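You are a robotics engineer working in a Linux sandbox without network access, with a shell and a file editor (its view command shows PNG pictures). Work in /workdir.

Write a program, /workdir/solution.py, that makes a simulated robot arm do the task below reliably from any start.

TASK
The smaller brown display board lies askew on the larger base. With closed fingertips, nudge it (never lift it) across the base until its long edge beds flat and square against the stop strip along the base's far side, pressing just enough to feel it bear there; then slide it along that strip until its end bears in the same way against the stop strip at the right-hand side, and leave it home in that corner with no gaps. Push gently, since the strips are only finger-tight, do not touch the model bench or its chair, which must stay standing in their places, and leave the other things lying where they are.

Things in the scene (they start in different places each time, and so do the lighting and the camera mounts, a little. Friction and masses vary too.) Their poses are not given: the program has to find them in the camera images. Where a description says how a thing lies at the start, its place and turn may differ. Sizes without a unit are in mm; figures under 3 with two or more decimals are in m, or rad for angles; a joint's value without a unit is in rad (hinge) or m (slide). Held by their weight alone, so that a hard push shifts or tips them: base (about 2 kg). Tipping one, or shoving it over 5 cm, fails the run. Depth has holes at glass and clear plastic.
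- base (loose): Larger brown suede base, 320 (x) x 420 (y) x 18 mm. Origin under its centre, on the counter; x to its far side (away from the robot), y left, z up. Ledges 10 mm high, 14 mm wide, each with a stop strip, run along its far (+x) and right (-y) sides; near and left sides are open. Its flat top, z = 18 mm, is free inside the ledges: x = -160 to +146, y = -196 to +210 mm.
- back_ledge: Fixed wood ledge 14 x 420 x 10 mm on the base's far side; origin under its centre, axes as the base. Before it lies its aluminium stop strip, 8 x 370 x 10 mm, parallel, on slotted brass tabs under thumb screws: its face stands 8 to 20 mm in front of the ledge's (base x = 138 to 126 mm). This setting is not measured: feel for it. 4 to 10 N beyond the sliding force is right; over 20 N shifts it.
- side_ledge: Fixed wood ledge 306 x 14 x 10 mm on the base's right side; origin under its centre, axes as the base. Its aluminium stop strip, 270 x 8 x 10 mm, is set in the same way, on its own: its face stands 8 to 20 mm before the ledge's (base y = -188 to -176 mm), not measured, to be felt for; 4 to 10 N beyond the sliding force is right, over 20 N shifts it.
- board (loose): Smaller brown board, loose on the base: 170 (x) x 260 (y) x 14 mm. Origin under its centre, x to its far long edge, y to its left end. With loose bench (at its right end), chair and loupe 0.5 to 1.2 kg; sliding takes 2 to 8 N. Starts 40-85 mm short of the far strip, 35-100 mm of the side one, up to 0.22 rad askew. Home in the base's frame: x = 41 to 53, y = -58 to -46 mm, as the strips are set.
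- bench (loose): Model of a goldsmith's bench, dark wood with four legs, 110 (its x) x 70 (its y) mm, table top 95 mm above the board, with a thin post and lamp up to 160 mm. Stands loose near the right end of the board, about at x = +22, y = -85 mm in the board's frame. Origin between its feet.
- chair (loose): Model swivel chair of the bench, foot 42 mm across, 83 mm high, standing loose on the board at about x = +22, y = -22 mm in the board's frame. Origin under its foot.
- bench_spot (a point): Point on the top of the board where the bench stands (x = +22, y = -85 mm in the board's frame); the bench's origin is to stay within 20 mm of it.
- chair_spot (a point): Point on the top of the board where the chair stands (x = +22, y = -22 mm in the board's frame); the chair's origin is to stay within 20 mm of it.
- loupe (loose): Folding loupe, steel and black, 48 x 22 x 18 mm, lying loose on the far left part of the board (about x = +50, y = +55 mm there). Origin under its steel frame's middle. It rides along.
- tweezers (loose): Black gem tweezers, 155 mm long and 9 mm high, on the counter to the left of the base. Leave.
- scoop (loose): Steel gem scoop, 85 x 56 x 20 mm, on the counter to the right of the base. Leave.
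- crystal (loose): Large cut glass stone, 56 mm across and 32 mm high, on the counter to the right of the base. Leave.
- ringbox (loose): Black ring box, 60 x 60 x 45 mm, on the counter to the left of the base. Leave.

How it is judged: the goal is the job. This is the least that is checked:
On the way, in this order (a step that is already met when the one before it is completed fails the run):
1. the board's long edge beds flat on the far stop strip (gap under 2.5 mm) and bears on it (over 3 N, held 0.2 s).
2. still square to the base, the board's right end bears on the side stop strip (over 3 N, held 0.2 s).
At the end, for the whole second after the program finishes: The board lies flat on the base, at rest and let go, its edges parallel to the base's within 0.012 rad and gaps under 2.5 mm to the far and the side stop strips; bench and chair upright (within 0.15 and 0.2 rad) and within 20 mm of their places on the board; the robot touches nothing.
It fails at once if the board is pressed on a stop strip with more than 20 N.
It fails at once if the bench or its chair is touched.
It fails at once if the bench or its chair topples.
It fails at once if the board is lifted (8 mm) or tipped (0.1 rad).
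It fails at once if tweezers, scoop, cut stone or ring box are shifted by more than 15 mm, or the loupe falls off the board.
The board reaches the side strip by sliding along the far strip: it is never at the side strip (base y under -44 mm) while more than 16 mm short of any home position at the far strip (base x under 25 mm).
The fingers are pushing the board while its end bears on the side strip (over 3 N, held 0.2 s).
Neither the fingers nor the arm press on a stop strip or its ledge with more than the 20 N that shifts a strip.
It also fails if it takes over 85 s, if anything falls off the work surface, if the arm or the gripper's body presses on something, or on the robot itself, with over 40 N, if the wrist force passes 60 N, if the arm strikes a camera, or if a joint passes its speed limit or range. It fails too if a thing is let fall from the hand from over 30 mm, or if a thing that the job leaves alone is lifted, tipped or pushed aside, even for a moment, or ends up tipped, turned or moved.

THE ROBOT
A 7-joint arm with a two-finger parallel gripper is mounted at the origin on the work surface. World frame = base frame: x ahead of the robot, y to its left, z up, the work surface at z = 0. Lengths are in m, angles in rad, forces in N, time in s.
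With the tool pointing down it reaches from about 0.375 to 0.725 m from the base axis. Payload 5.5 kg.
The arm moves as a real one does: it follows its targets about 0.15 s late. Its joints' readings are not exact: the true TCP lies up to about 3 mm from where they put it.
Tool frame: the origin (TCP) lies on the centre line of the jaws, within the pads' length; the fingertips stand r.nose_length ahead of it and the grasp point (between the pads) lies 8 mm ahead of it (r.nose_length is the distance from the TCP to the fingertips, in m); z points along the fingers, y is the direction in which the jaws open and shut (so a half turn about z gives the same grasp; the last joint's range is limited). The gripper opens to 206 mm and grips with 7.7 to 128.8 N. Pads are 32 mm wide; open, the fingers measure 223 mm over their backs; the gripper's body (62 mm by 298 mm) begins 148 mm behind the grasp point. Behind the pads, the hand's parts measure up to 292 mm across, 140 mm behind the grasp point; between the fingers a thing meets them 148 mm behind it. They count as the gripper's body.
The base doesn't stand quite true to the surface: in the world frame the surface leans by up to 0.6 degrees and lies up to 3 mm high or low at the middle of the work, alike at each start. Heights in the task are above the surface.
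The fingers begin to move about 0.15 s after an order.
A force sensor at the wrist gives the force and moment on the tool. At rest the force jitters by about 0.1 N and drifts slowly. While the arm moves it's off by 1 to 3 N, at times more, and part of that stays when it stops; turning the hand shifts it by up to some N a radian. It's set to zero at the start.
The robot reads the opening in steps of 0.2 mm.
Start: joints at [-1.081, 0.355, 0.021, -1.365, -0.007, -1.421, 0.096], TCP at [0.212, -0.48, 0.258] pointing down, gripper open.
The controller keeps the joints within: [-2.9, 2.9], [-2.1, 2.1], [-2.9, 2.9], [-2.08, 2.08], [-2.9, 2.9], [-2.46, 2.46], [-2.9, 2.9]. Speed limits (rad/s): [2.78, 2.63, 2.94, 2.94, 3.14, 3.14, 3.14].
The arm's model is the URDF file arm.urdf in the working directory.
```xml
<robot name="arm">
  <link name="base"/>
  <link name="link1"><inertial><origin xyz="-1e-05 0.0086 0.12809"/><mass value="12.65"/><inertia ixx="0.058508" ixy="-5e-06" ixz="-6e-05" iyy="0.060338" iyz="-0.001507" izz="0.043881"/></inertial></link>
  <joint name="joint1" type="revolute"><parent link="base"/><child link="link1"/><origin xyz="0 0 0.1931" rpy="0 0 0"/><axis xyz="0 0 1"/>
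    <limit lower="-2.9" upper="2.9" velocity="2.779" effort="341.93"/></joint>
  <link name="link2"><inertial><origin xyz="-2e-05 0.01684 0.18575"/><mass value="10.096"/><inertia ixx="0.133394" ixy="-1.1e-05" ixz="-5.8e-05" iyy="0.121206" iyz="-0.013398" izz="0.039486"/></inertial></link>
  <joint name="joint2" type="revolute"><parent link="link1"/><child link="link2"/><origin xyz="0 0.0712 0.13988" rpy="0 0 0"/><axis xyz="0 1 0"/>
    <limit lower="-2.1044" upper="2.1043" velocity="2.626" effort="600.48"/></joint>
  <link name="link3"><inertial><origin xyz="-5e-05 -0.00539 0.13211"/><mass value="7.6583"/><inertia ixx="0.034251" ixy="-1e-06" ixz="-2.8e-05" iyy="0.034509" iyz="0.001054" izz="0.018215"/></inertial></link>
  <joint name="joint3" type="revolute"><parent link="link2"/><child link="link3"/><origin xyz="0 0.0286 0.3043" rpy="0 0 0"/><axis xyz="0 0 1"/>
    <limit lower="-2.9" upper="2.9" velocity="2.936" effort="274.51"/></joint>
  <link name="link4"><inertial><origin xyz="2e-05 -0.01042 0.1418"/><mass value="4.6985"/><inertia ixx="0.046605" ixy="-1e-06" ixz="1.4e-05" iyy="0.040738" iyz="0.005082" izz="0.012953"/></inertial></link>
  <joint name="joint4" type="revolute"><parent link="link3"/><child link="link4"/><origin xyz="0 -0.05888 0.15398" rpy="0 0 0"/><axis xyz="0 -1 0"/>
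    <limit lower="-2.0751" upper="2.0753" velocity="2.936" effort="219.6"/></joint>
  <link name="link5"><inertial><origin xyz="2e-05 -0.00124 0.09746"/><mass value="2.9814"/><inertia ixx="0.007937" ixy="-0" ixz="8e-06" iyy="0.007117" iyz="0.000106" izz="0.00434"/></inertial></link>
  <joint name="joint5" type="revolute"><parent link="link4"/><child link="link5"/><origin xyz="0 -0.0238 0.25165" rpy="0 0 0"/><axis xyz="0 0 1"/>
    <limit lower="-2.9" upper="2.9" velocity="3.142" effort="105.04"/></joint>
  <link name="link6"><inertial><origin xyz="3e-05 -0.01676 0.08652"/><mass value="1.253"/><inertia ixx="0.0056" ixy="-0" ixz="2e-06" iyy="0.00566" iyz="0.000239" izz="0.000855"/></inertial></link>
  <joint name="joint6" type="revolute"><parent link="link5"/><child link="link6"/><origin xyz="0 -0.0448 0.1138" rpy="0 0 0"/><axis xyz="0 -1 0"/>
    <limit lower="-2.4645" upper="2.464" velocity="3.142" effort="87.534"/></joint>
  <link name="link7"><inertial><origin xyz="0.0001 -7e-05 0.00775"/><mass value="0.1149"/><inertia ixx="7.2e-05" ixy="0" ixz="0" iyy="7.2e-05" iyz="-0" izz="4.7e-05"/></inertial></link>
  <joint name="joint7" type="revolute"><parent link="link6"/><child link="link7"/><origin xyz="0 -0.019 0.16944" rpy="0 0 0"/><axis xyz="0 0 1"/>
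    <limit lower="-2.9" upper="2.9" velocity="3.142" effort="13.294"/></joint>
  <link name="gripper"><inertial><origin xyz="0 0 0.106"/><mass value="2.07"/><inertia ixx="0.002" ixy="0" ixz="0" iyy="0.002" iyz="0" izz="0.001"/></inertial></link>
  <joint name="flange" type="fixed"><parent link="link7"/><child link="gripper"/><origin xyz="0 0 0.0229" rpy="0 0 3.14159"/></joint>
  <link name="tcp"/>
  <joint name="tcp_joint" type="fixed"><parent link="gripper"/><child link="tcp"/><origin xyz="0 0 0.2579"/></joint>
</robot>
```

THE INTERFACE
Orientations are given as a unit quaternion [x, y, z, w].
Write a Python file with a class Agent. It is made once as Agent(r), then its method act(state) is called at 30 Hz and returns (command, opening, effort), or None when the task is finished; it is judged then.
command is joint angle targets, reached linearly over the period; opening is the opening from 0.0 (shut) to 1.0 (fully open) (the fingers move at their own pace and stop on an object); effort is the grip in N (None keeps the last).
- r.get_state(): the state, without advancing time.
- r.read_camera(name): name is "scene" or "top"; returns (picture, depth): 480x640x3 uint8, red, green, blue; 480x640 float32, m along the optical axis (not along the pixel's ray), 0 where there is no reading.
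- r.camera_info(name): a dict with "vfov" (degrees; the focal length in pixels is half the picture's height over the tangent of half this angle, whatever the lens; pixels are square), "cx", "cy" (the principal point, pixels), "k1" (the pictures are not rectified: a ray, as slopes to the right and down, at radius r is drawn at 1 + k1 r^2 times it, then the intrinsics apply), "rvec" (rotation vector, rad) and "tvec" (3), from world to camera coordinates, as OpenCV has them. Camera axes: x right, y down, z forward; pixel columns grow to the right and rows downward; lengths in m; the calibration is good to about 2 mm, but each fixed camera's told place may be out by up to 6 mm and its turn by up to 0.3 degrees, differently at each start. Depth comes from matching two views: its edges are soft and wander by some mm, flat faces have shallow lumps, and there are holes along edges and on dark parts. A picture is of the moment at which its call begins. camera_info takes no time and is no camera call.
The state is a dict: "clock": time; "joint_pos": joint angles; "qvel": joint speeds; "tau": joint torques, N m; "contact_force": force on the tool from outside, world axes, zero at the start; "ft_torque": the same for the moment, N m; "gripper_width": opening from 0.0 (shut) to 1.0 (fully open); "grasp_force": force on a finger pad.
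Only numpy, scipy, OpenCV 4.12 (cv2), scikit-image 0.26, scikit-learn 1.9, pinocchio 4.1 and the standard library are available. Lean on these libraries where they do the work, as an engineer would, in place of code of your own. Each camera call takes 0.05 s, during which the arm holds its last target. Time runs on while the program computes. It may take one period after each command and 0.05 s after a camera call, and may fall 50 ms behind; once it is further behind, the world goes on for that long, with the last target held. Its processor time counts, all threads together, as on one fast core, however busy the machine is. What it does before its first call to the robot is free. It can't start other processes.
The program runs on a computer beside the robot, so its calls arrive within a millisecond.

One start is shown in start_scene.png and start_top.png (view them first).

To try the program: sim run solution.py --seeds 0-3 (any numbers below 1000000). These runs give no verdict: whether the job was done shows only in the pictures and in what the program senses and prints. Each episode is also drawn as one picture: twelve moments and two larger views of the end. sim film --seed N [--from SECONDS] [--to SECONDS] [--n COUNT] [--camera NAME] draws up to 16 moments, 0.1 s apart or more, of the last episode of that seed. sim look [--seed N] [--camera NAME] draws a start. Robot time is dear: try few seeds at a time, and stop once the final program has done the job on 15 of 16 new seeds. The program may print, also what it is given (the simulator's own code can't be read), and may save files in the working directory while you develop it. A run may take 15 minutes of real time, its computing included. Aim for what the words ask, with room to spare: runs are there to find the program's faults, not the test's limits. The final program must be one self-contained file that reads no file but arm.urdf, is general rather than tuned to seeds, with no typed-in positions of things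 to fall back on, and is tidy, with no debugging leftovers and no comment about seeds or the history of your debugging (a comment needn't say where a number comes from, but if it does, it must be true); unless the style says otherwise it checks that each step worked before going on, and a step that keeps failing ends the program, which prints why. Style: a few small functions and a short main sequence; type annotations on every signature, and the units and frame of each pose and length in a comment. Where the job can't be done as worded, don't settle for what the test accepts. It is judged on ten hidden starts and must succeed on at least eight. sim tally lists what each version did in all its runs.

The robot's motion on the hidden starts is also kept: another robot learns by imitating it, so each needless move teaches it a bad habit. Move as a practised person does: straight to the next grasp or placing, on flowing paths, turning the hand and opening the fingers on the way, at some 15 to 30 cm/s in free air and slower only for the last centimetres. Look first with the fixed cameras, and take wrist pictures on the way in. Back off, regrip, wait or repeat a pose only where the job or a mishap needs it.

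View /workdir/start_scene.png

View /workdir/start_top.png

```bash
cd /workdir; ls -la; cat arm.urdf | head -5; sim --help; nproc
```

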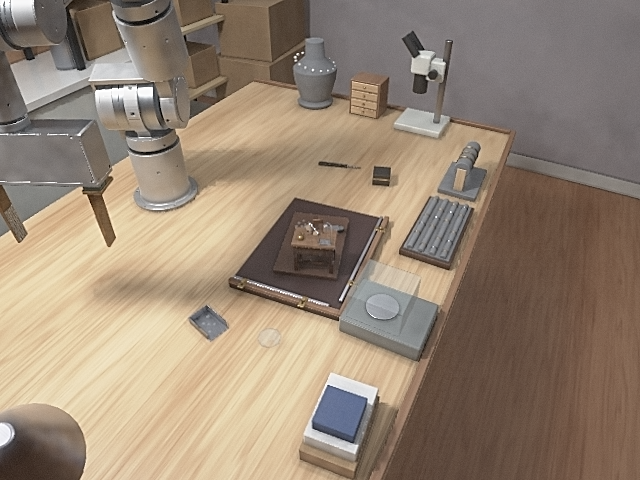

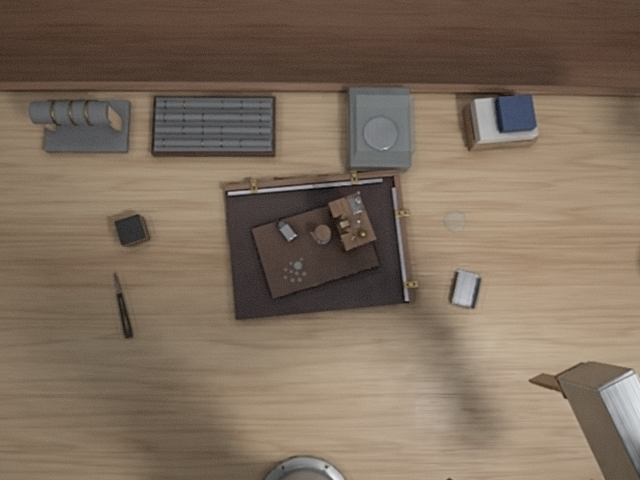

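```text
total 860
drwxr-xr-x  3 agent agent   4096 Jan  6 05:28 .
drwxr-xr-x 23 root  root    4096 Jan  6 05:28 ..
-rw-r--r--  1 agent agent   3490 Jan  1  1970 arm.urdf
drwxr-xr-x  2 agent agent   4096 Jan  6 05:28 pics
-rw-r--r--  1 agent agent 466079 Jan  1  1970 start_scene.png
-rw-r--r--  1 agent agent 393456 Jan  1  1970 start_top.png
<robot name="arm">
  <link name="base"/>
  <link name="link1"><inertial><origin xyz="-1e-05 0.0086 0.12809"/><mass value="12.65"/><inertia ixx="0.058508" ixy="-5e-06" ixz="-6e-05" iyy="0.060338" iyz="-0.001507" izz="0.043881"/></inertial></link>
  <joint name="joint1" type="revolute"><parent link="base"/><child link="link1"/><origin xyz="0 0 0.1931" rpy="0 0 0"/><axis xyz="0 0 1"/>
    <limit lower="-2.9" upper="2.9" velocity="2.779" effort="341.93"/></joint>
usage: sim [-h] {run,look,film,tally} ...

positional arguments:
  {run,look,film,tally}

options:
  -h, --help            show this help message and exit
4
```

```bash
cd /workdir; sim run --help; sim look --help; sim film --help; mkdir -p dev; cat > dev/grab.py <<'E'
import numpy as np, pickle, time, os
class Agent:
    def __init__(s, r):
        s.r=r
        d={'state':r.get_state(),'nose':r.nose_length}
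        for n in ('top','scene'):
            d[n]=[r.read_camera(n) for _ in range(3)]; d[n+'_info']=r.camera_info(n)
        k=int(abs(d['top_info']['tvec'][0])*1e7)
        pickle.dump(d,open(f'/workdir/dev/cap_{k}.pkl','wb'))
        print(k,d['state'],d['nose'],d['top_info'],d['scene_info'],[a for a in dir(r) if a[0]!='_'])
    def act(s,st): return None
E
sim run dev/grab.py --seeds 0-7; ls dev pics
```

```text
usage: sim run [-h] [--seeds SEEDS] [--film] program

positional arguments:
  program

options:
  -h, --help     show this help message and exit
  --seeds SEEDS
  --film
usage: sim look [-h] [--seed SEED] [--camera CAMERA]

options:
  -h, --help       show this help message and exit
  --seed SEED
  --camera CAMERA
usage: sim film [-h] [--seed SEED] [--from START] [--to STOP] [--n N]
                [--camera CAMERA]

options:
  -h, --help       show this help message and exit
  --seed SEED
  --from START
  --to STOP
  --n N
  --camera CAMERA
seed 0: ran (1.6 s)
  peaks (forces smoothed over 0.04 s; joint_speed as a share of its limit): {'wrist_N': 0.1, 'joint_speed': 0.0}
  printed:
    89265 {'clock': 0.0, 'joint_pos': array([-1.08150347,  0.35517483,  0.0212598 , -1.36592471, -0.00733341,
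           -1.42150345,  0.09550261]), 'qvel': array([-0.00077513, -0.00025794, -0.00081023,  0.00012995,  0.00045336,
            0.00137295,  0.00018263]), 'tau': array([ 2.13312415e-01, -7.36379311e+01, -3.56347811e+00,  3.78561447e+01,
           -2.11535201e+00,  2.55928679e-03,  5.22225492e-03]), 'contact_force': array([0., 0., 0.]), 'ft_torque': array([-0.0033253 , -0.00215093, -0.00500178]), 'grasp_force': 0.0, 'gripper_width': 1.0003015564202336} 0.019 {'vfov': 50.37561728831666, 'cx': 311.93859451650627, 'cy': 239.39219179904745, 'k1': -0.032531750740449096, 'rvec': array([ 2.15760311, -2.17275747,  0.13116488]), 'tvec': array([-0.00892658,  0.59380381,  1.12507577])} {'vfov': 56.47765785073791, 'cx': 321.7255149467326, 'cy': 231.91069497635084, 'k1': -0.08350876869527997, 'rvec': array([ 2.23483486,  0.5738147 , -0.26193592]), 'tvec': array([-0.50832376, -0.14713815,  1.53115516])} ['Unreachable', 'camera_info', 'get_state', 'nose_length', 'read_camera']
seed 1: ran (1.6 s)
  peaks (forces smoothed over 0.04 s; joint_speed as a share of its limit): {'wrist_N': 0.1, 'joint_speed': 0.0}
  printed:
    133965 {'clock': 0.0, 'joint_pos': array([-1.08150188,  0.3551763 ,  0.02125757, -1.3659263 , -0.00733296,
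           -1.42149923,  0.09549946]), 'qvel': array([-6.65074288e-04,  2.15592336e-05,  6.25653392e-04,  7.81026854e-04,
            5.47833197e-04,  8.01678616e-04,  3.98245685e-04]), 'tau': array([ 2.14089797e-01, -7.36321466e+01, -3.56069731e+00,  3.78630304e+01,
           -2.11019929e+00,  4.78092290e-03,  5.13168591e-03]), 'contact_force': array([0., 0., 0.]), 'ft_torque': array([ 0.00493581, -0.0112929 ,  0.00334112]), 'grasp_force': 0.0, 'gripper_width': 1.0003015564202336} 0.019 {'vfov': 50.37561728831666, 'cx': 311.93859451650627, 'cy': 239.39219179904745, 'k1': -0.032531750740449096, 'rvec': array([ 2.13650342, -2.17968593,  0.13607617]), 'tvec': array([0.01339652, 0.58925973, 1.14261935])} {'vfov': 56.47765785073791, 'cx': 321.7255149467326, 'cy': 231.91069497635084, 'k1': -0.08350876869527997, 'rvec': array([ 2.20224694,  0.56178204, -0.25875237]), 'tvec': array([-0.51426548, -0.13875802,  1.52181235])} ['Unreachable', 'camera_info', 'get_state', 'nose_length', 'read_camera']
seed 2: ran (1.6 s)
  peaks (forces smoothed over 0.04 s; joint_speed as a share of its limit): {'wrist_N': 0.1, 'joint_speed': 0.0}
  printed:
    212083 {'clock': 0.0, 'joint_pos': array([-1.08149973,  0.35517635,  0.0212586 , -1.36592486, -0.00733469,
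           -1.42149795,  0.09550052]), 'qvel': array([ 0.00044663,  0.00032184,  0.00026409, -0.00041873,  0.00045493,
            0.00041766,  0.0001656 ]), 'tau': array([ 2.13208062e-01, -7.36374561e+01, -3.56934263e+00,  3.78560816e+01,
           -2.11376729e+00,  2.95186954e-03, -1.03454807e-03]), 'contact_force': array([0., 0., 0.]), 'ft_torque': array([ 0.00124307,  0.00648515, -0.00353206]), 'grasp_force': 0.0, 'gripper_width': 1.0003015564202336} 0.019 {'vfov': 50.37561728831666, 'cx': 311.93859451650627, 'cy': 239.39219179904745, 'k1': -0.032531750740449096, 'rvec': array([ 2.19125396, -2.1556726 ,  0.16186265]), 'tvec': array([-0.0212083 ,  0.59595225,  1.14924934])} {'vfov': 56.47765785073791, 'cx': 321.7255149467326, 'cy': 231.91069497635084, 'k1': -0.08350876869527997, 'rvec': array([ 2.24149091,  0.56216245, -0.28256367]), 'tvec': array([-0.51368518, -0.15410295,  1.53032314])} ['Unreachable', 'camera_info', 'get_state', 'nose_length', 'read_camera']
seed 3: ran (1.6 s)
  peaks (forces smoothed over 0.04 s; joint_speed as a share of its limit): {'wrist_N': 0.1, 'joint_speed': 0.0}
  printed:
    3794 {'clock': 0.0, 'joint_pos': array([-1.08150128,  0.35517606,  0.02125701, -1.36592504, -0.00733081,
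           -1.42150007,  0.09550102]), 'qvel': array([ 5.37807421e-05,  4.70376068e-04, -3.35453236e-04, -2.43496077e-04,
            9.03032773e-05, -2.27518921e-04,  6.74573912e-05]), 'tau': array([ 2.19080792e-01, -7.36349859e+01, -3.56632263e+00,  3.78507989e+01,
           -2.11391768e+00,  6.30931258e-03,  6.33892648e-03]), 'contact_force': array([0., 0., 0.]), 'ft_torque': array([-0.00328499, -0.00456673, -0.00698333]), 'grasp_force': 0.0, 'gripper_width': 1.0003015564202336} 0.019 {'vfov': 50.37561728831666, 'cx': 311.93859451650627, 'cy': 239.39219179904745, 'k1': -0.032531750740449096, 'rvec': array([ 2.19829061, -2.14797668,  0.09124153]), 'tvec': array([-3.79480829e-04,  5.74173666e-01,  1.16644934e+00])} {'vfov': 56.47765785073791, 'cx': 321.7255149467326, 'cy': 231.91069497635084, 'k1': -0.08350876869527997, 'rvec': array([ 2.23379352,  0.5781543 , -0.27030761]), 'tvec': array([-0.50851098, -0.16718198,  1.53942501])} ['Unreachable', 'camera_info', 'get_state', 'nose_length', 'read_camera']
seed 4: ran (1.6 s)
  peaks (forces smoothed over 0.04 s; joint_speed as a share of its limit): {'wrist_N': 0.1, 'joint_speed': 0.0}
  printed:
    4312 {'clock': 0.0, 'joint_pos': array([-1.0815015 ,  0.35517636,  0.02125815, -1.36592376, -0.00733262,
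           -1.42150018,  0.09549756]), 'qvel': array([-2.40122081e-04, -2.80458673e-04, -5.32445622e-04,  3.07444319e-04,
            3.78950870e-04,  7.96479081e-05,  6.55060436e-05]), 'tau': array([ 2.15283914e-01, -7.36421375e+01, -3.56843646e+00,  3.78571424e+01,
           -2.11654910e+00,  1.05669873e-02, -2.43583164e-03]), 'contact_force': array([0., 0., 0.]), 'ft_torque': array([ 0.01297096, -0.00931628,  0.01392933]), 'grasp_force': 0.0, 'gripper_width': 1.0003015564202336} 0.019 {'vfov': 50.37561728831666, 'cx': 311.93859451650627, 'cy': 239.39219179904745, 'k1': -0.032531750740449096, 'rvec': array([ 2.1627436 , -2.13846439,  0.12439638]), 'tvec': array([-4.31214889e-04,  5.93969305e-01,  1.14432110e+00])} {'vfov': 56.47765785073791, 'cx': 321.7255149467326, 'cy': 231.91069497635084, 'k1': -0.08350876869527997, 'rvec': array([ 2.21473627,  0.58356322, -0.28746771]), 'tvec': array([-0.49870947, -0.12558682,  1.53090429])} ['Unreachable', 'camera_info', 'get_state', 'nose_length', 'read_camera']
seed 5: ran (1.6 s)
  peaks (forces smoothed over 0.04 s; joint_speed as a share of its limit): {'wrist_N': 0.1, 'joint_speed': 0.0}
  printed:
    7746 {'clock': 0.0, 'joint_pos': array([-1.08150116,  0.35517467,  0.02125773, -1.36592748, -0.00733232,
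           -1.42150219,  0.09549708]), 'qvel': array([-3.91665364e-04, -6.13381412e-04,  4.19304571e-05,  1.18215060e-04,
            4.22042756e-04, -7.18804269e-04, -3.70845404e-04]), 'tau': array([ 2.17696596e-01, -7.36435424e+01, -3.56313492e+00,  3.78481363e+01,
           -2.11759292e+00,  1.51530944e-03,  7.58280369e-03]), 'contact_force': array([0., 0., 0.]), 'ft_torque': array([-0.00109619,  0.00293417,  0.0047035 ]), 'grasp_force': 0.0, 'gripper_width': 1.0003015564202336} 0.019 {'vfov': 50.37561728831666, 'cx': 311.93859451650627, 'cy': 239.39219179904745, 'k1': -0.032531750740449096, 'rvec': array([ 2.1585277 , -2.19111388,  0.14382398]), 'tvec': array([-7.74652718e-04,  5.82376139e-01,  1.14078137e+00])} {'vfov': 56.47765785073791, 'cx': 321.7255149467326, 'cy': 231.91069497635084, 'k1': -0.08350876869527997, 'rvec': array([ 2.21897175,  0.5772753 , -0.24850888]), 'tvec': array([-0.52108426, -0.15279308,  1.52924072])} ['Unreachable', 'camera_info', 'get_state', 'nose_length', 'read_camera']
seed 6: ran (1.6 s)
  peaks (forces smoothed over 0.04 s; joint_speed as a share of its limit): {'wrist_N': 0.1, 'joint_speed': 0.0}
  printed:
    230786 {'clock': 0.0, 'joint_pos': array([-1.08150362,  0.35517441,  0.02125768, -1.36592573, -0.00733522,
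           -1.42149823,  0.09549984]), 'qvel': array([ 2.70920093e-05, -3.39375939e-04, -4.27097317e-04,  3.63112744e-04,
            2.43483220e-04,  3.36669514e-05,  1.36779022e-04]), 'tau': array([ 2.20189413e-01, -7.36324464e+01, -3.56323125e+00,  3.78571823e+01,
           -2.12014892e+00,  5.91690426e-03,  1.09309199e-03]), 'contact_force': array([0., 0., 0.]), 'ft_torque': array([0.00570649, 0.00207665, 0.00264671]), 'grasp_force': 0.0, 'gripper_width': 1.0003015564202336} 0.019 {'vfov': 50.37561728831666, 'cx': 311.93859451650627, 'cy': 239.39219179904745, 'k1': -0.032531750740449096, 'rvec': array([ 2.18786671, -2.15953401,  0.11374802]), 'tvec': array([-0.02307868,  0.59610228,  1.1470818 ])} {'vfov': 56.47765785073791, 'cx': 321.7255149467326, 'cy': 231.91069497635084, 'k1': -0.08350876869527997, 'rvec': array([ 2.22322658,  0.56962342, -0.25942157]), 'tvec': array([-0.5133345 , -0.13905483,  1.53024135])} ['Unreachable', 'camera_info', 'get_state', 'nose_length', 'read_camera']
seed 7: ran (1.6 s)
  peaks (forces smoothed over 0.04 s; joint_speed as a share of its limit): {'wrist_N': 0.1, 'joint_speed': 0.0}
  printed:
    62674 {'clock': 0.0, 'joint_pos': array([-1.08150303,  0.35517642,  0.02125734, -1.36592809, -0.00733261,
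           -1.42150167,  0.09549976]), 'qvel': array([ 1.15463654e-05,  1.19814873e-04,  4.30685552e-04, -3.01376671e-04,
            3.67638785e-04,  5.24842576e-04, -2.16327689e-04]), 'tau': array([ 2.25181544e-01, -7.36414671e+01, -3.57285169e+00,  3.78625352e+01,
           -2.11697441e+00, -3.65959222e-03,  5.64740015e-03]), 'contact_force': array([0., 0., 0.]), 'ft_torque': array([-0.00696577,  0.00466487,  0.01263742]), 'grasp_force': 0.0, 'gripper_width': 1.0003015564202336} 0.019 {'vfov': 50.37561728831666, 'cx': 311.93859451650627, 'cy': 239.39219179904745, 'k1': -0.032531750740449096, 'rvec': array([ 2.18141988, -2.11879982,  0.12518586]), 'tvec': array([-0.00626748,  0.58791603,  1.12526408])} {'vfov': 56.47765785073791, 'cx': 321.7255149467326, 'cy': 231.91069497635084, 'k1': -0.08350876869527997, 'rvec': array([ 2.2303517 ,  0.51691963, -0.27465023]), 'tvec': array([-0.51897211, -0.13452719,  1.51190297])} ['Unreachable', 'camera_info', 'get_state', 'nose_length', 'read_camera']
8 run
dev:
cap_133965.pkl
cap_212083.pkl
cap_230786.pkl
cap_3794.pkl
cap_4312.pkl
cap_62674.pkl
cap_7746.pkl
cap_89265.pkl
grab.py

pics:
```

```bash
cd /workdir/dev; i=0; for k in 89265 133965 212083 3794 4312 7746 230786 62674; do mv cap_$k.pkl s$i.pkl; i=$((i+1)); done
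cat > v.py <<'E'
import numpy as np, cv2, pickle
def cloud(dep,info):
    f=240/np.tan(np.radians(info['vfov'])/2)
    K=np.array([[f,0,info['cx']],[0,f,info['cy']],[0,0,1]]);D=np.array([info['k1'],0,0,0])
    uv=np.mgrid[:480,:640][::-1].reshape(2,-1).T.astype(np.float32)
    xy=cv2.undistortPoints(uv[:,None],K,D)[:,0]
    P=np.c_[xy,np.ones(len(xy))]*dep.reshape(-1,1)
    R=cv2.Rodrigues(info['rvec'])[0]
    return ((P-info['tvec'])@R).reshape(480,640,3)
if __name__=='__main__':
  rows=[]
  for s in range(8):
    d=pickle.load(open(f's{s}.pkl','rb'))
    im,dep=d['top'][0]; P=cloud(dep,d['top_info'])
    h=cv2.applyColorMap(np.clip((P[...,2]+.01)/.06*255,0,255).astype(np.uint8),cv2.COLORMAP_TURBO); h[dep==0]=0
    c=lambda a:cv2.resize(a[130:370,170:470],None,fx=1.6,fy=1.6,interpolation=cv2.INTER_CUBIC)
    rows.append(np.hstack([c(im[...,::-1]),c(h)]))
  cv2.imwrite('a.png',np.vstack([np.hstack(rows[i:i+2]) for i in range(0,8,2)]))
  d=pickle.load(open('s0.pkl','rb'))
  a=cv2.resize(d['top'][0][0][150:340,200:440,::-1],None,fx=4,fy=4,interpolation=cv2.INTER_CUBIC)
  b=cv2.resize(d['scene'][0][0][160:350,200:440,::-1],None,fx=4,fy=4,interpolation=cv2.INTER_CUBIC)
  cv2.imwrite('b.png',np.hstack([a,b]))
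E
python3 v.py
```

View /workdir/dev/a.png

View /workdir/dev/b.png

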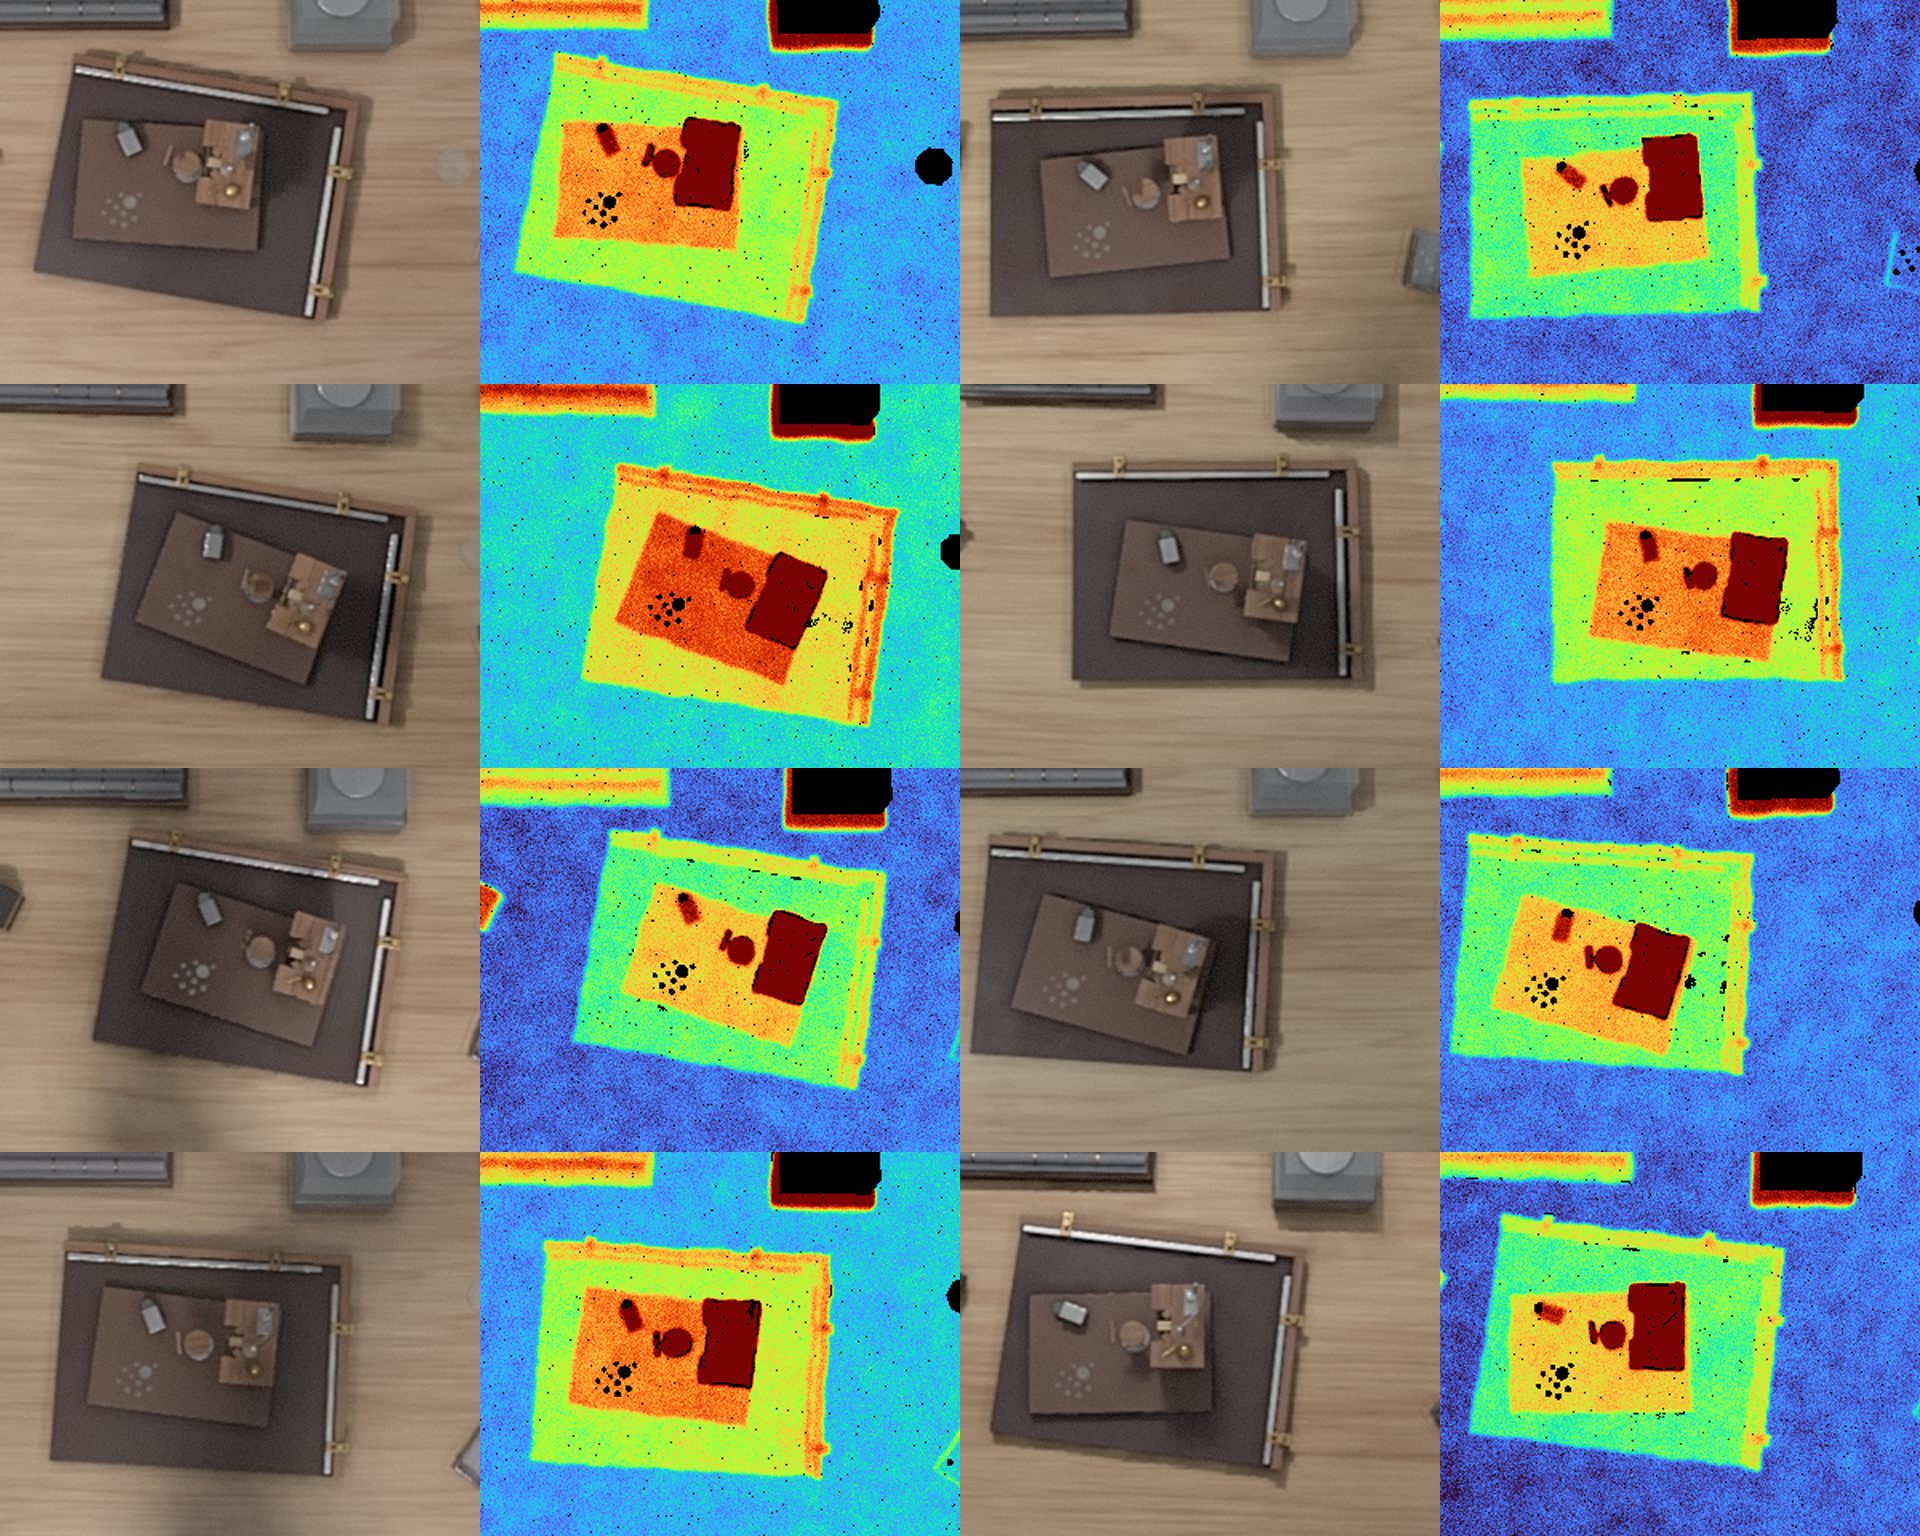

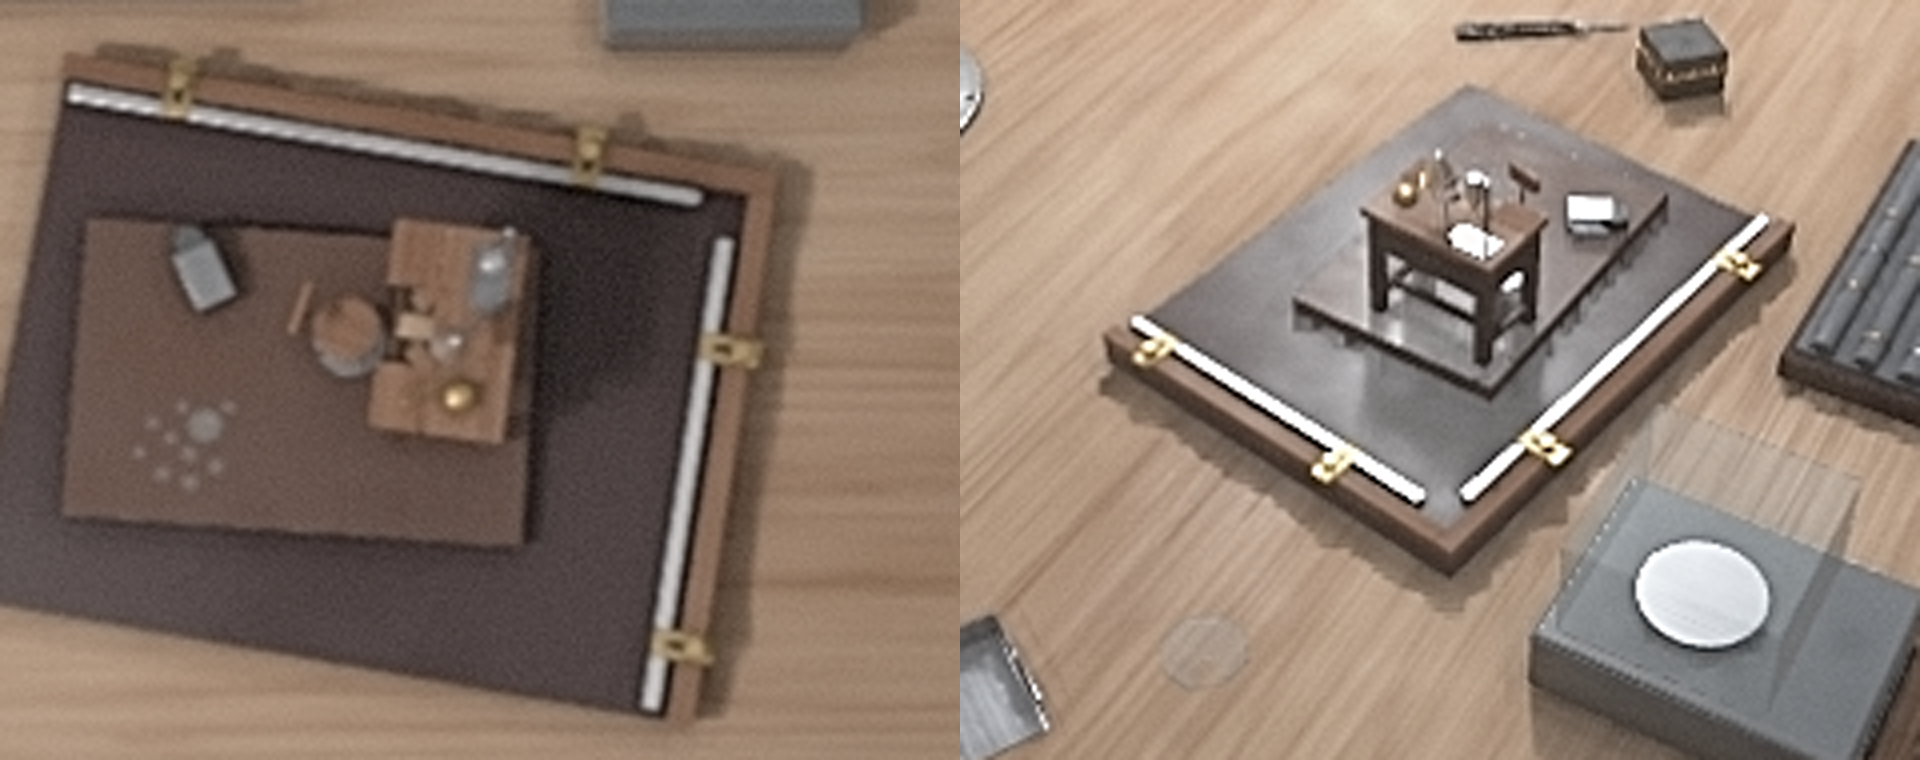

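```bash
cd /workdir/dev; cat > per.py <<'E'
import numpy as np, cv2, pickle, time
from scipy.optimize import least_squares
from scipy.special import expit
from v import cloud
def rot(a): return np.array([[np.cos(a),-np.sin(a)],[np.sin(a),np.cos(a)]])
def loc(p,xy): return (xy-p[:2])@rot(p[2])
def sdf(p,half,xy): return (np.abs(loc(p,xy))-half).max(-1)
def plane(P):
    A=np.c_[P[:,:2],np.ones(len(P))]; c=np.array([0,0,np.median(P[:,2])])
    for t in (.012,.008,.005,.004):
        k=np.abs(A@c-P[:,2])<t; c=np.linalg.lstsq(A[k],P[k,2],rcond=None)[0]
    return c
def fit(p,half,xy,ins):
    for band in (.02,.008):
        k=np.abs(sdf(p,half,xy))<band
        p=least_squares(lambda p:expit(-sdf(p,half,xy[k])/.0015)-ins[k],p,x_scale=[.001,.001,.01]).x
    return p
def blob(mask,xy,half):
    m=cv2.morphologyEx(mask.astype(np.uint8),cv2.MORPH_OPEN,np.ones((3,3)))
    n,l,st,_=cv2.connectedComponentsWithStats(m)
    k=l==1+np.argmax(st[1:,4])
    c,sz,a=cv2.minAreaRect(xy[k].astype(np.float32))
    a=(np.radians(a)+np.pi/4)%(np.pi/2)-np.pi/4
    return np.array([*c,a]),sz
for s in range(8):
  d=pickle.load(open(f's{s}.pkl','rb'))
  if s==0:
    for n in('top','scene'):print(-cv2.Rodrigues(d[n+'_info']['rvec'])[0].T@d[n+'_info']['tvec'])
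  for cam in('top','scene'):
   for im,dep in d[cam][:2]:
    t=time.process_time()
    P=cloud(dep,d[cam+'_info']); ok=(dep>0)&(P[...,0]>.25)&(P[...,0]<.85)&(abs(P[...,1])<.45)
    c=plane(P[ok][::7]); h=P[...,2]-P[...,:2]@c[:2]-c[2]; xy=P[...,:2]
    p,sz=blob(ok&(h>.012)&(h<.024),xy,0)
    k=ok&(h<.038); B=fit(p,np.array([.16,.21]),xy[k],h[k]>.009)
    L=loc(B,xy); free=ok&(L[...,0]>-.155)&(L[...,0]<.122)&(L[...,1]>-.172)&(L[...,1]<.205)
    p2,sz2=blob(free&(h>.026)&(h<.038),xy,0)
    k=free&(h<.038)&(h>.012); b=fit(p2,np.array([.085,.13]),xy[k],h[k]>.025)
    print(s,cam,'pl',np.round([c[0]*1e3,c[1]*1e3,1e3*(c@[*B[:2],1])],1),'base',np.round(B*1e3,1),np.round(sz,3),'board',np.round(np.r_[loc(B,b[:2]),b[2]-B[2]]*1e3,1),np.round(sz2,3),round(time.process_time()-t,2))
import pinocchio as pin
m=pin.buildModelFromUrdf('../arm.urdf');D=m.createData();pin.framesForwardKinematics(m,D,d['state']['joint_pos']);print(D.oMf[m.getFrameId('tcp')])
E
python3 per.py
```

```text
[ 0.46097683 -0.00540807  1.18572731]
[ 1.04813895 -0.84505242  0.90098276]
0 top pl [-0.7 -2.2  2.1] base [ 581.3   29.5 -179.4] [0.407 0.307] board [ -5.5  40.9 103.1] [0.259 0.17 ] 0.51
0 top pl [-0.4 -2.2  2.1] base [ 581.5   29.5 -176.7] [0.407 0.305] board [ -5.3  41.7 106. ] [0.258 0.172] 0.51
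0 scene pl [-6.5 -0.1  9.3] base [ 574.2   28.4 -180.1] [0.41  0.303] board [ -6.6  40.6 103.5] [0.28  0.177] 0.32
0 scene pl [-7.   0.2  9.5] base [ 574.    28.7 -180.3] [0.414 0.3  ] board [ -7.1  41.4 103. ] [0.274 0.178] 0.33
1 top pl [-2.1  0.9 -3. ] base [552.9  82.2   7.1] [0.306 0.404] board [-9.  -2.1 70.2] [0.175 0.259] 0.41
1 top pl [-2.2  0.7 -3.2] base [552.5  82.    6.2] [0.302 0.404] board [-8.5 -2.1 78.7] [0.177 0.258] 0.43
1 scene pl [-0.8 -0.3 -1.8] base [555.8  73.9   2.5] [0.313 0.412] board [-8.2 -1.3 82.7] [0.176 0.278] 0.32
1 scene pl [-0.1 -1.1 -1.9] base [555.8  74.1   0.9] [0.308 0.419] board [-8.3 -0.9 84.8] [0.176 0.27 ] 0.28
2 top pl [ 2.1 -3.2  8.5] base [ 550.2  -62.7 -145.6] [0.402 0.306] board [ -14.    31.3 -198.1] [0.259 0.174] 0.44
2 top pl [ 1.8 -3.2  8.5] base [ 550.5  -62.3 -144.7] [0.408 0.307] board [ -14.2   31.3 -197.9] [0.26  0.173] 0.37
2 scene pl [-0.2  1.5  2.4] base [ 542.   -58.2 -153.3] [0.405 0.306] board [ -13.2   31.3 -191.2] [0.269 0.184] 0.28
2 scene pl [-0.1  1.8  2.3] base [ 541.9  -57.8 -150.2] [0.403 0.305] board [ -13.1   30.5 -190.5] [0.266 0.179] 0.3
3 top pl [-0.6 -7.3  3. ] base [562.2 -28.5  30. ] [0.309 0.41 ] board [ -32.9   14.5 -145. ] [0.26  0.172] 0.49
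3 top pl [-0.7 -7.2  3. ] base [561.7 -28.5  28.2] [0.307 0.41 ] board [ -32.    14.8 -141.2] [0.262 0.172] 0.38
3 scene pl [ 0.3 -6.5 -0.1] base [559.  -26.4  30.7] [0.306 0.41 ] board [ -31.2   13.9 -139.2] [0.277 0.175] 0.28
3 scene pl [-0.7 -6.5 -0.1] base [559.3 -26.7  24.4] [0.306 0.408] board [ -30.7   13.3 -135.8] [0.274 0.176] 0.29
4 top pl [-2.3 -4.2 -2.4] base [ 578.5  -29.1 -156.4] [0.405 0.308] board [ -13.5   11.1 -150. ] [0.262 0.172] 0.38
4 top pl [-2.2 -4.  -2.3] base [ 578.3  -29.6 -154.1] [0.409 0.308] board [ -13.3   11.8 -147.7] [0.264 0.171] 0.4
4 scene pl [-4.  -2.7  6.2] base [ 577.4  -29.2 -154.1] [0.408 0.308] board [ -14.    10.9 -144.9] [0.27  0.182] 0.32
4 scene pl [-4.9 -2.8  6.2] base [ 577.4  -28.8 -152.6] [0.416 0.307] board [ -14.6   10.7 -147.1] [0.27  0.184] 0.32
5 top pl [-1.1 -3.  -1.4] base [573.4  82.8 -80.9] [0.405 0.305] board [ -33.3   11.6 -201.1] [0.261 0.172] 0.36
5 top pl [-1.  -3.1 -1.4] base [573.4  82.8 -79.6] [0.402 0.308] board [ -33.8   11.7 -205.2] [0.261 0.175] 0.41
5 scene pl [-3.9 -4.7 -0.3] base [570.5  79.6 -75.2] [0.416 0.306] board [ -33.9   12.3 -198.4] [0.269 0.176] 0.32
5 scene pl [-3.  -5.2 -0.4] base [570.5  79.8 -75.4] [0.409 0.308] board [ -33.    11.9 -204.7] [0.269 0.178] 0.3
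6 top pl [ 0.2 -8.1  3.9] base [553.6  20.9 -42.6] [0.407 0.309] board [ -0.1  24.7 -74.1] [0.257 0.173] 0.42
6 top pl [ 0.2 -8.1  4. ] base [554.1  20.7 -43.8] [0.408 0.308] board [ -0.9  25.1 -72.8] [0.259 0.173] 0.43
6 scene pl [ 1.2 -3.7  1.7] base [553.8  23.9 -41.2] [0.41  0.305] board [  0.1  25.5 -70.3] [0.275 0.178] 0.33
6 scene pl [ 0.3 -3.9  1.6] base [554.3  24.  -41.4] [0.405 0.304] board [ -0.3  24.8 -74.5] [0.275 0.176] 0.29
7 top pl [ 3.  -5.2 -3.5] base [571.9  66.4 -94.1] [0.406 0.308] board [-24.5  39.6 131.1] [0.171 0.261] 0.45
7 top pl [ 2.7 -5.2 -3.4] base [572.   66.4 -94.8] [0.408 0.308] board [-24.3  39.8 130.7] [0.171 0.261] 0.42
7 scene pl [-4.8 -3.   2.9] base [ 572.3   70.9 -102.4] [0.409 0.309] board [-26.2  37.6 135.3] [0.172 0.275] 0.32
7 scene pl [-4.4 -2.5  3. ] base [ 572.2   71.1 -102.3] [0.407 0.314] board [-25.3  37.4 126.9] [0.174 0.272] 0.36
  R =
    0.403029    -0.915187 -0.000333283
   -0.915187    -0.403029   0.00088579
-0.000944987 -5.19836e-05           -1
  p =  0.211488 -0.480125  0.257101
```

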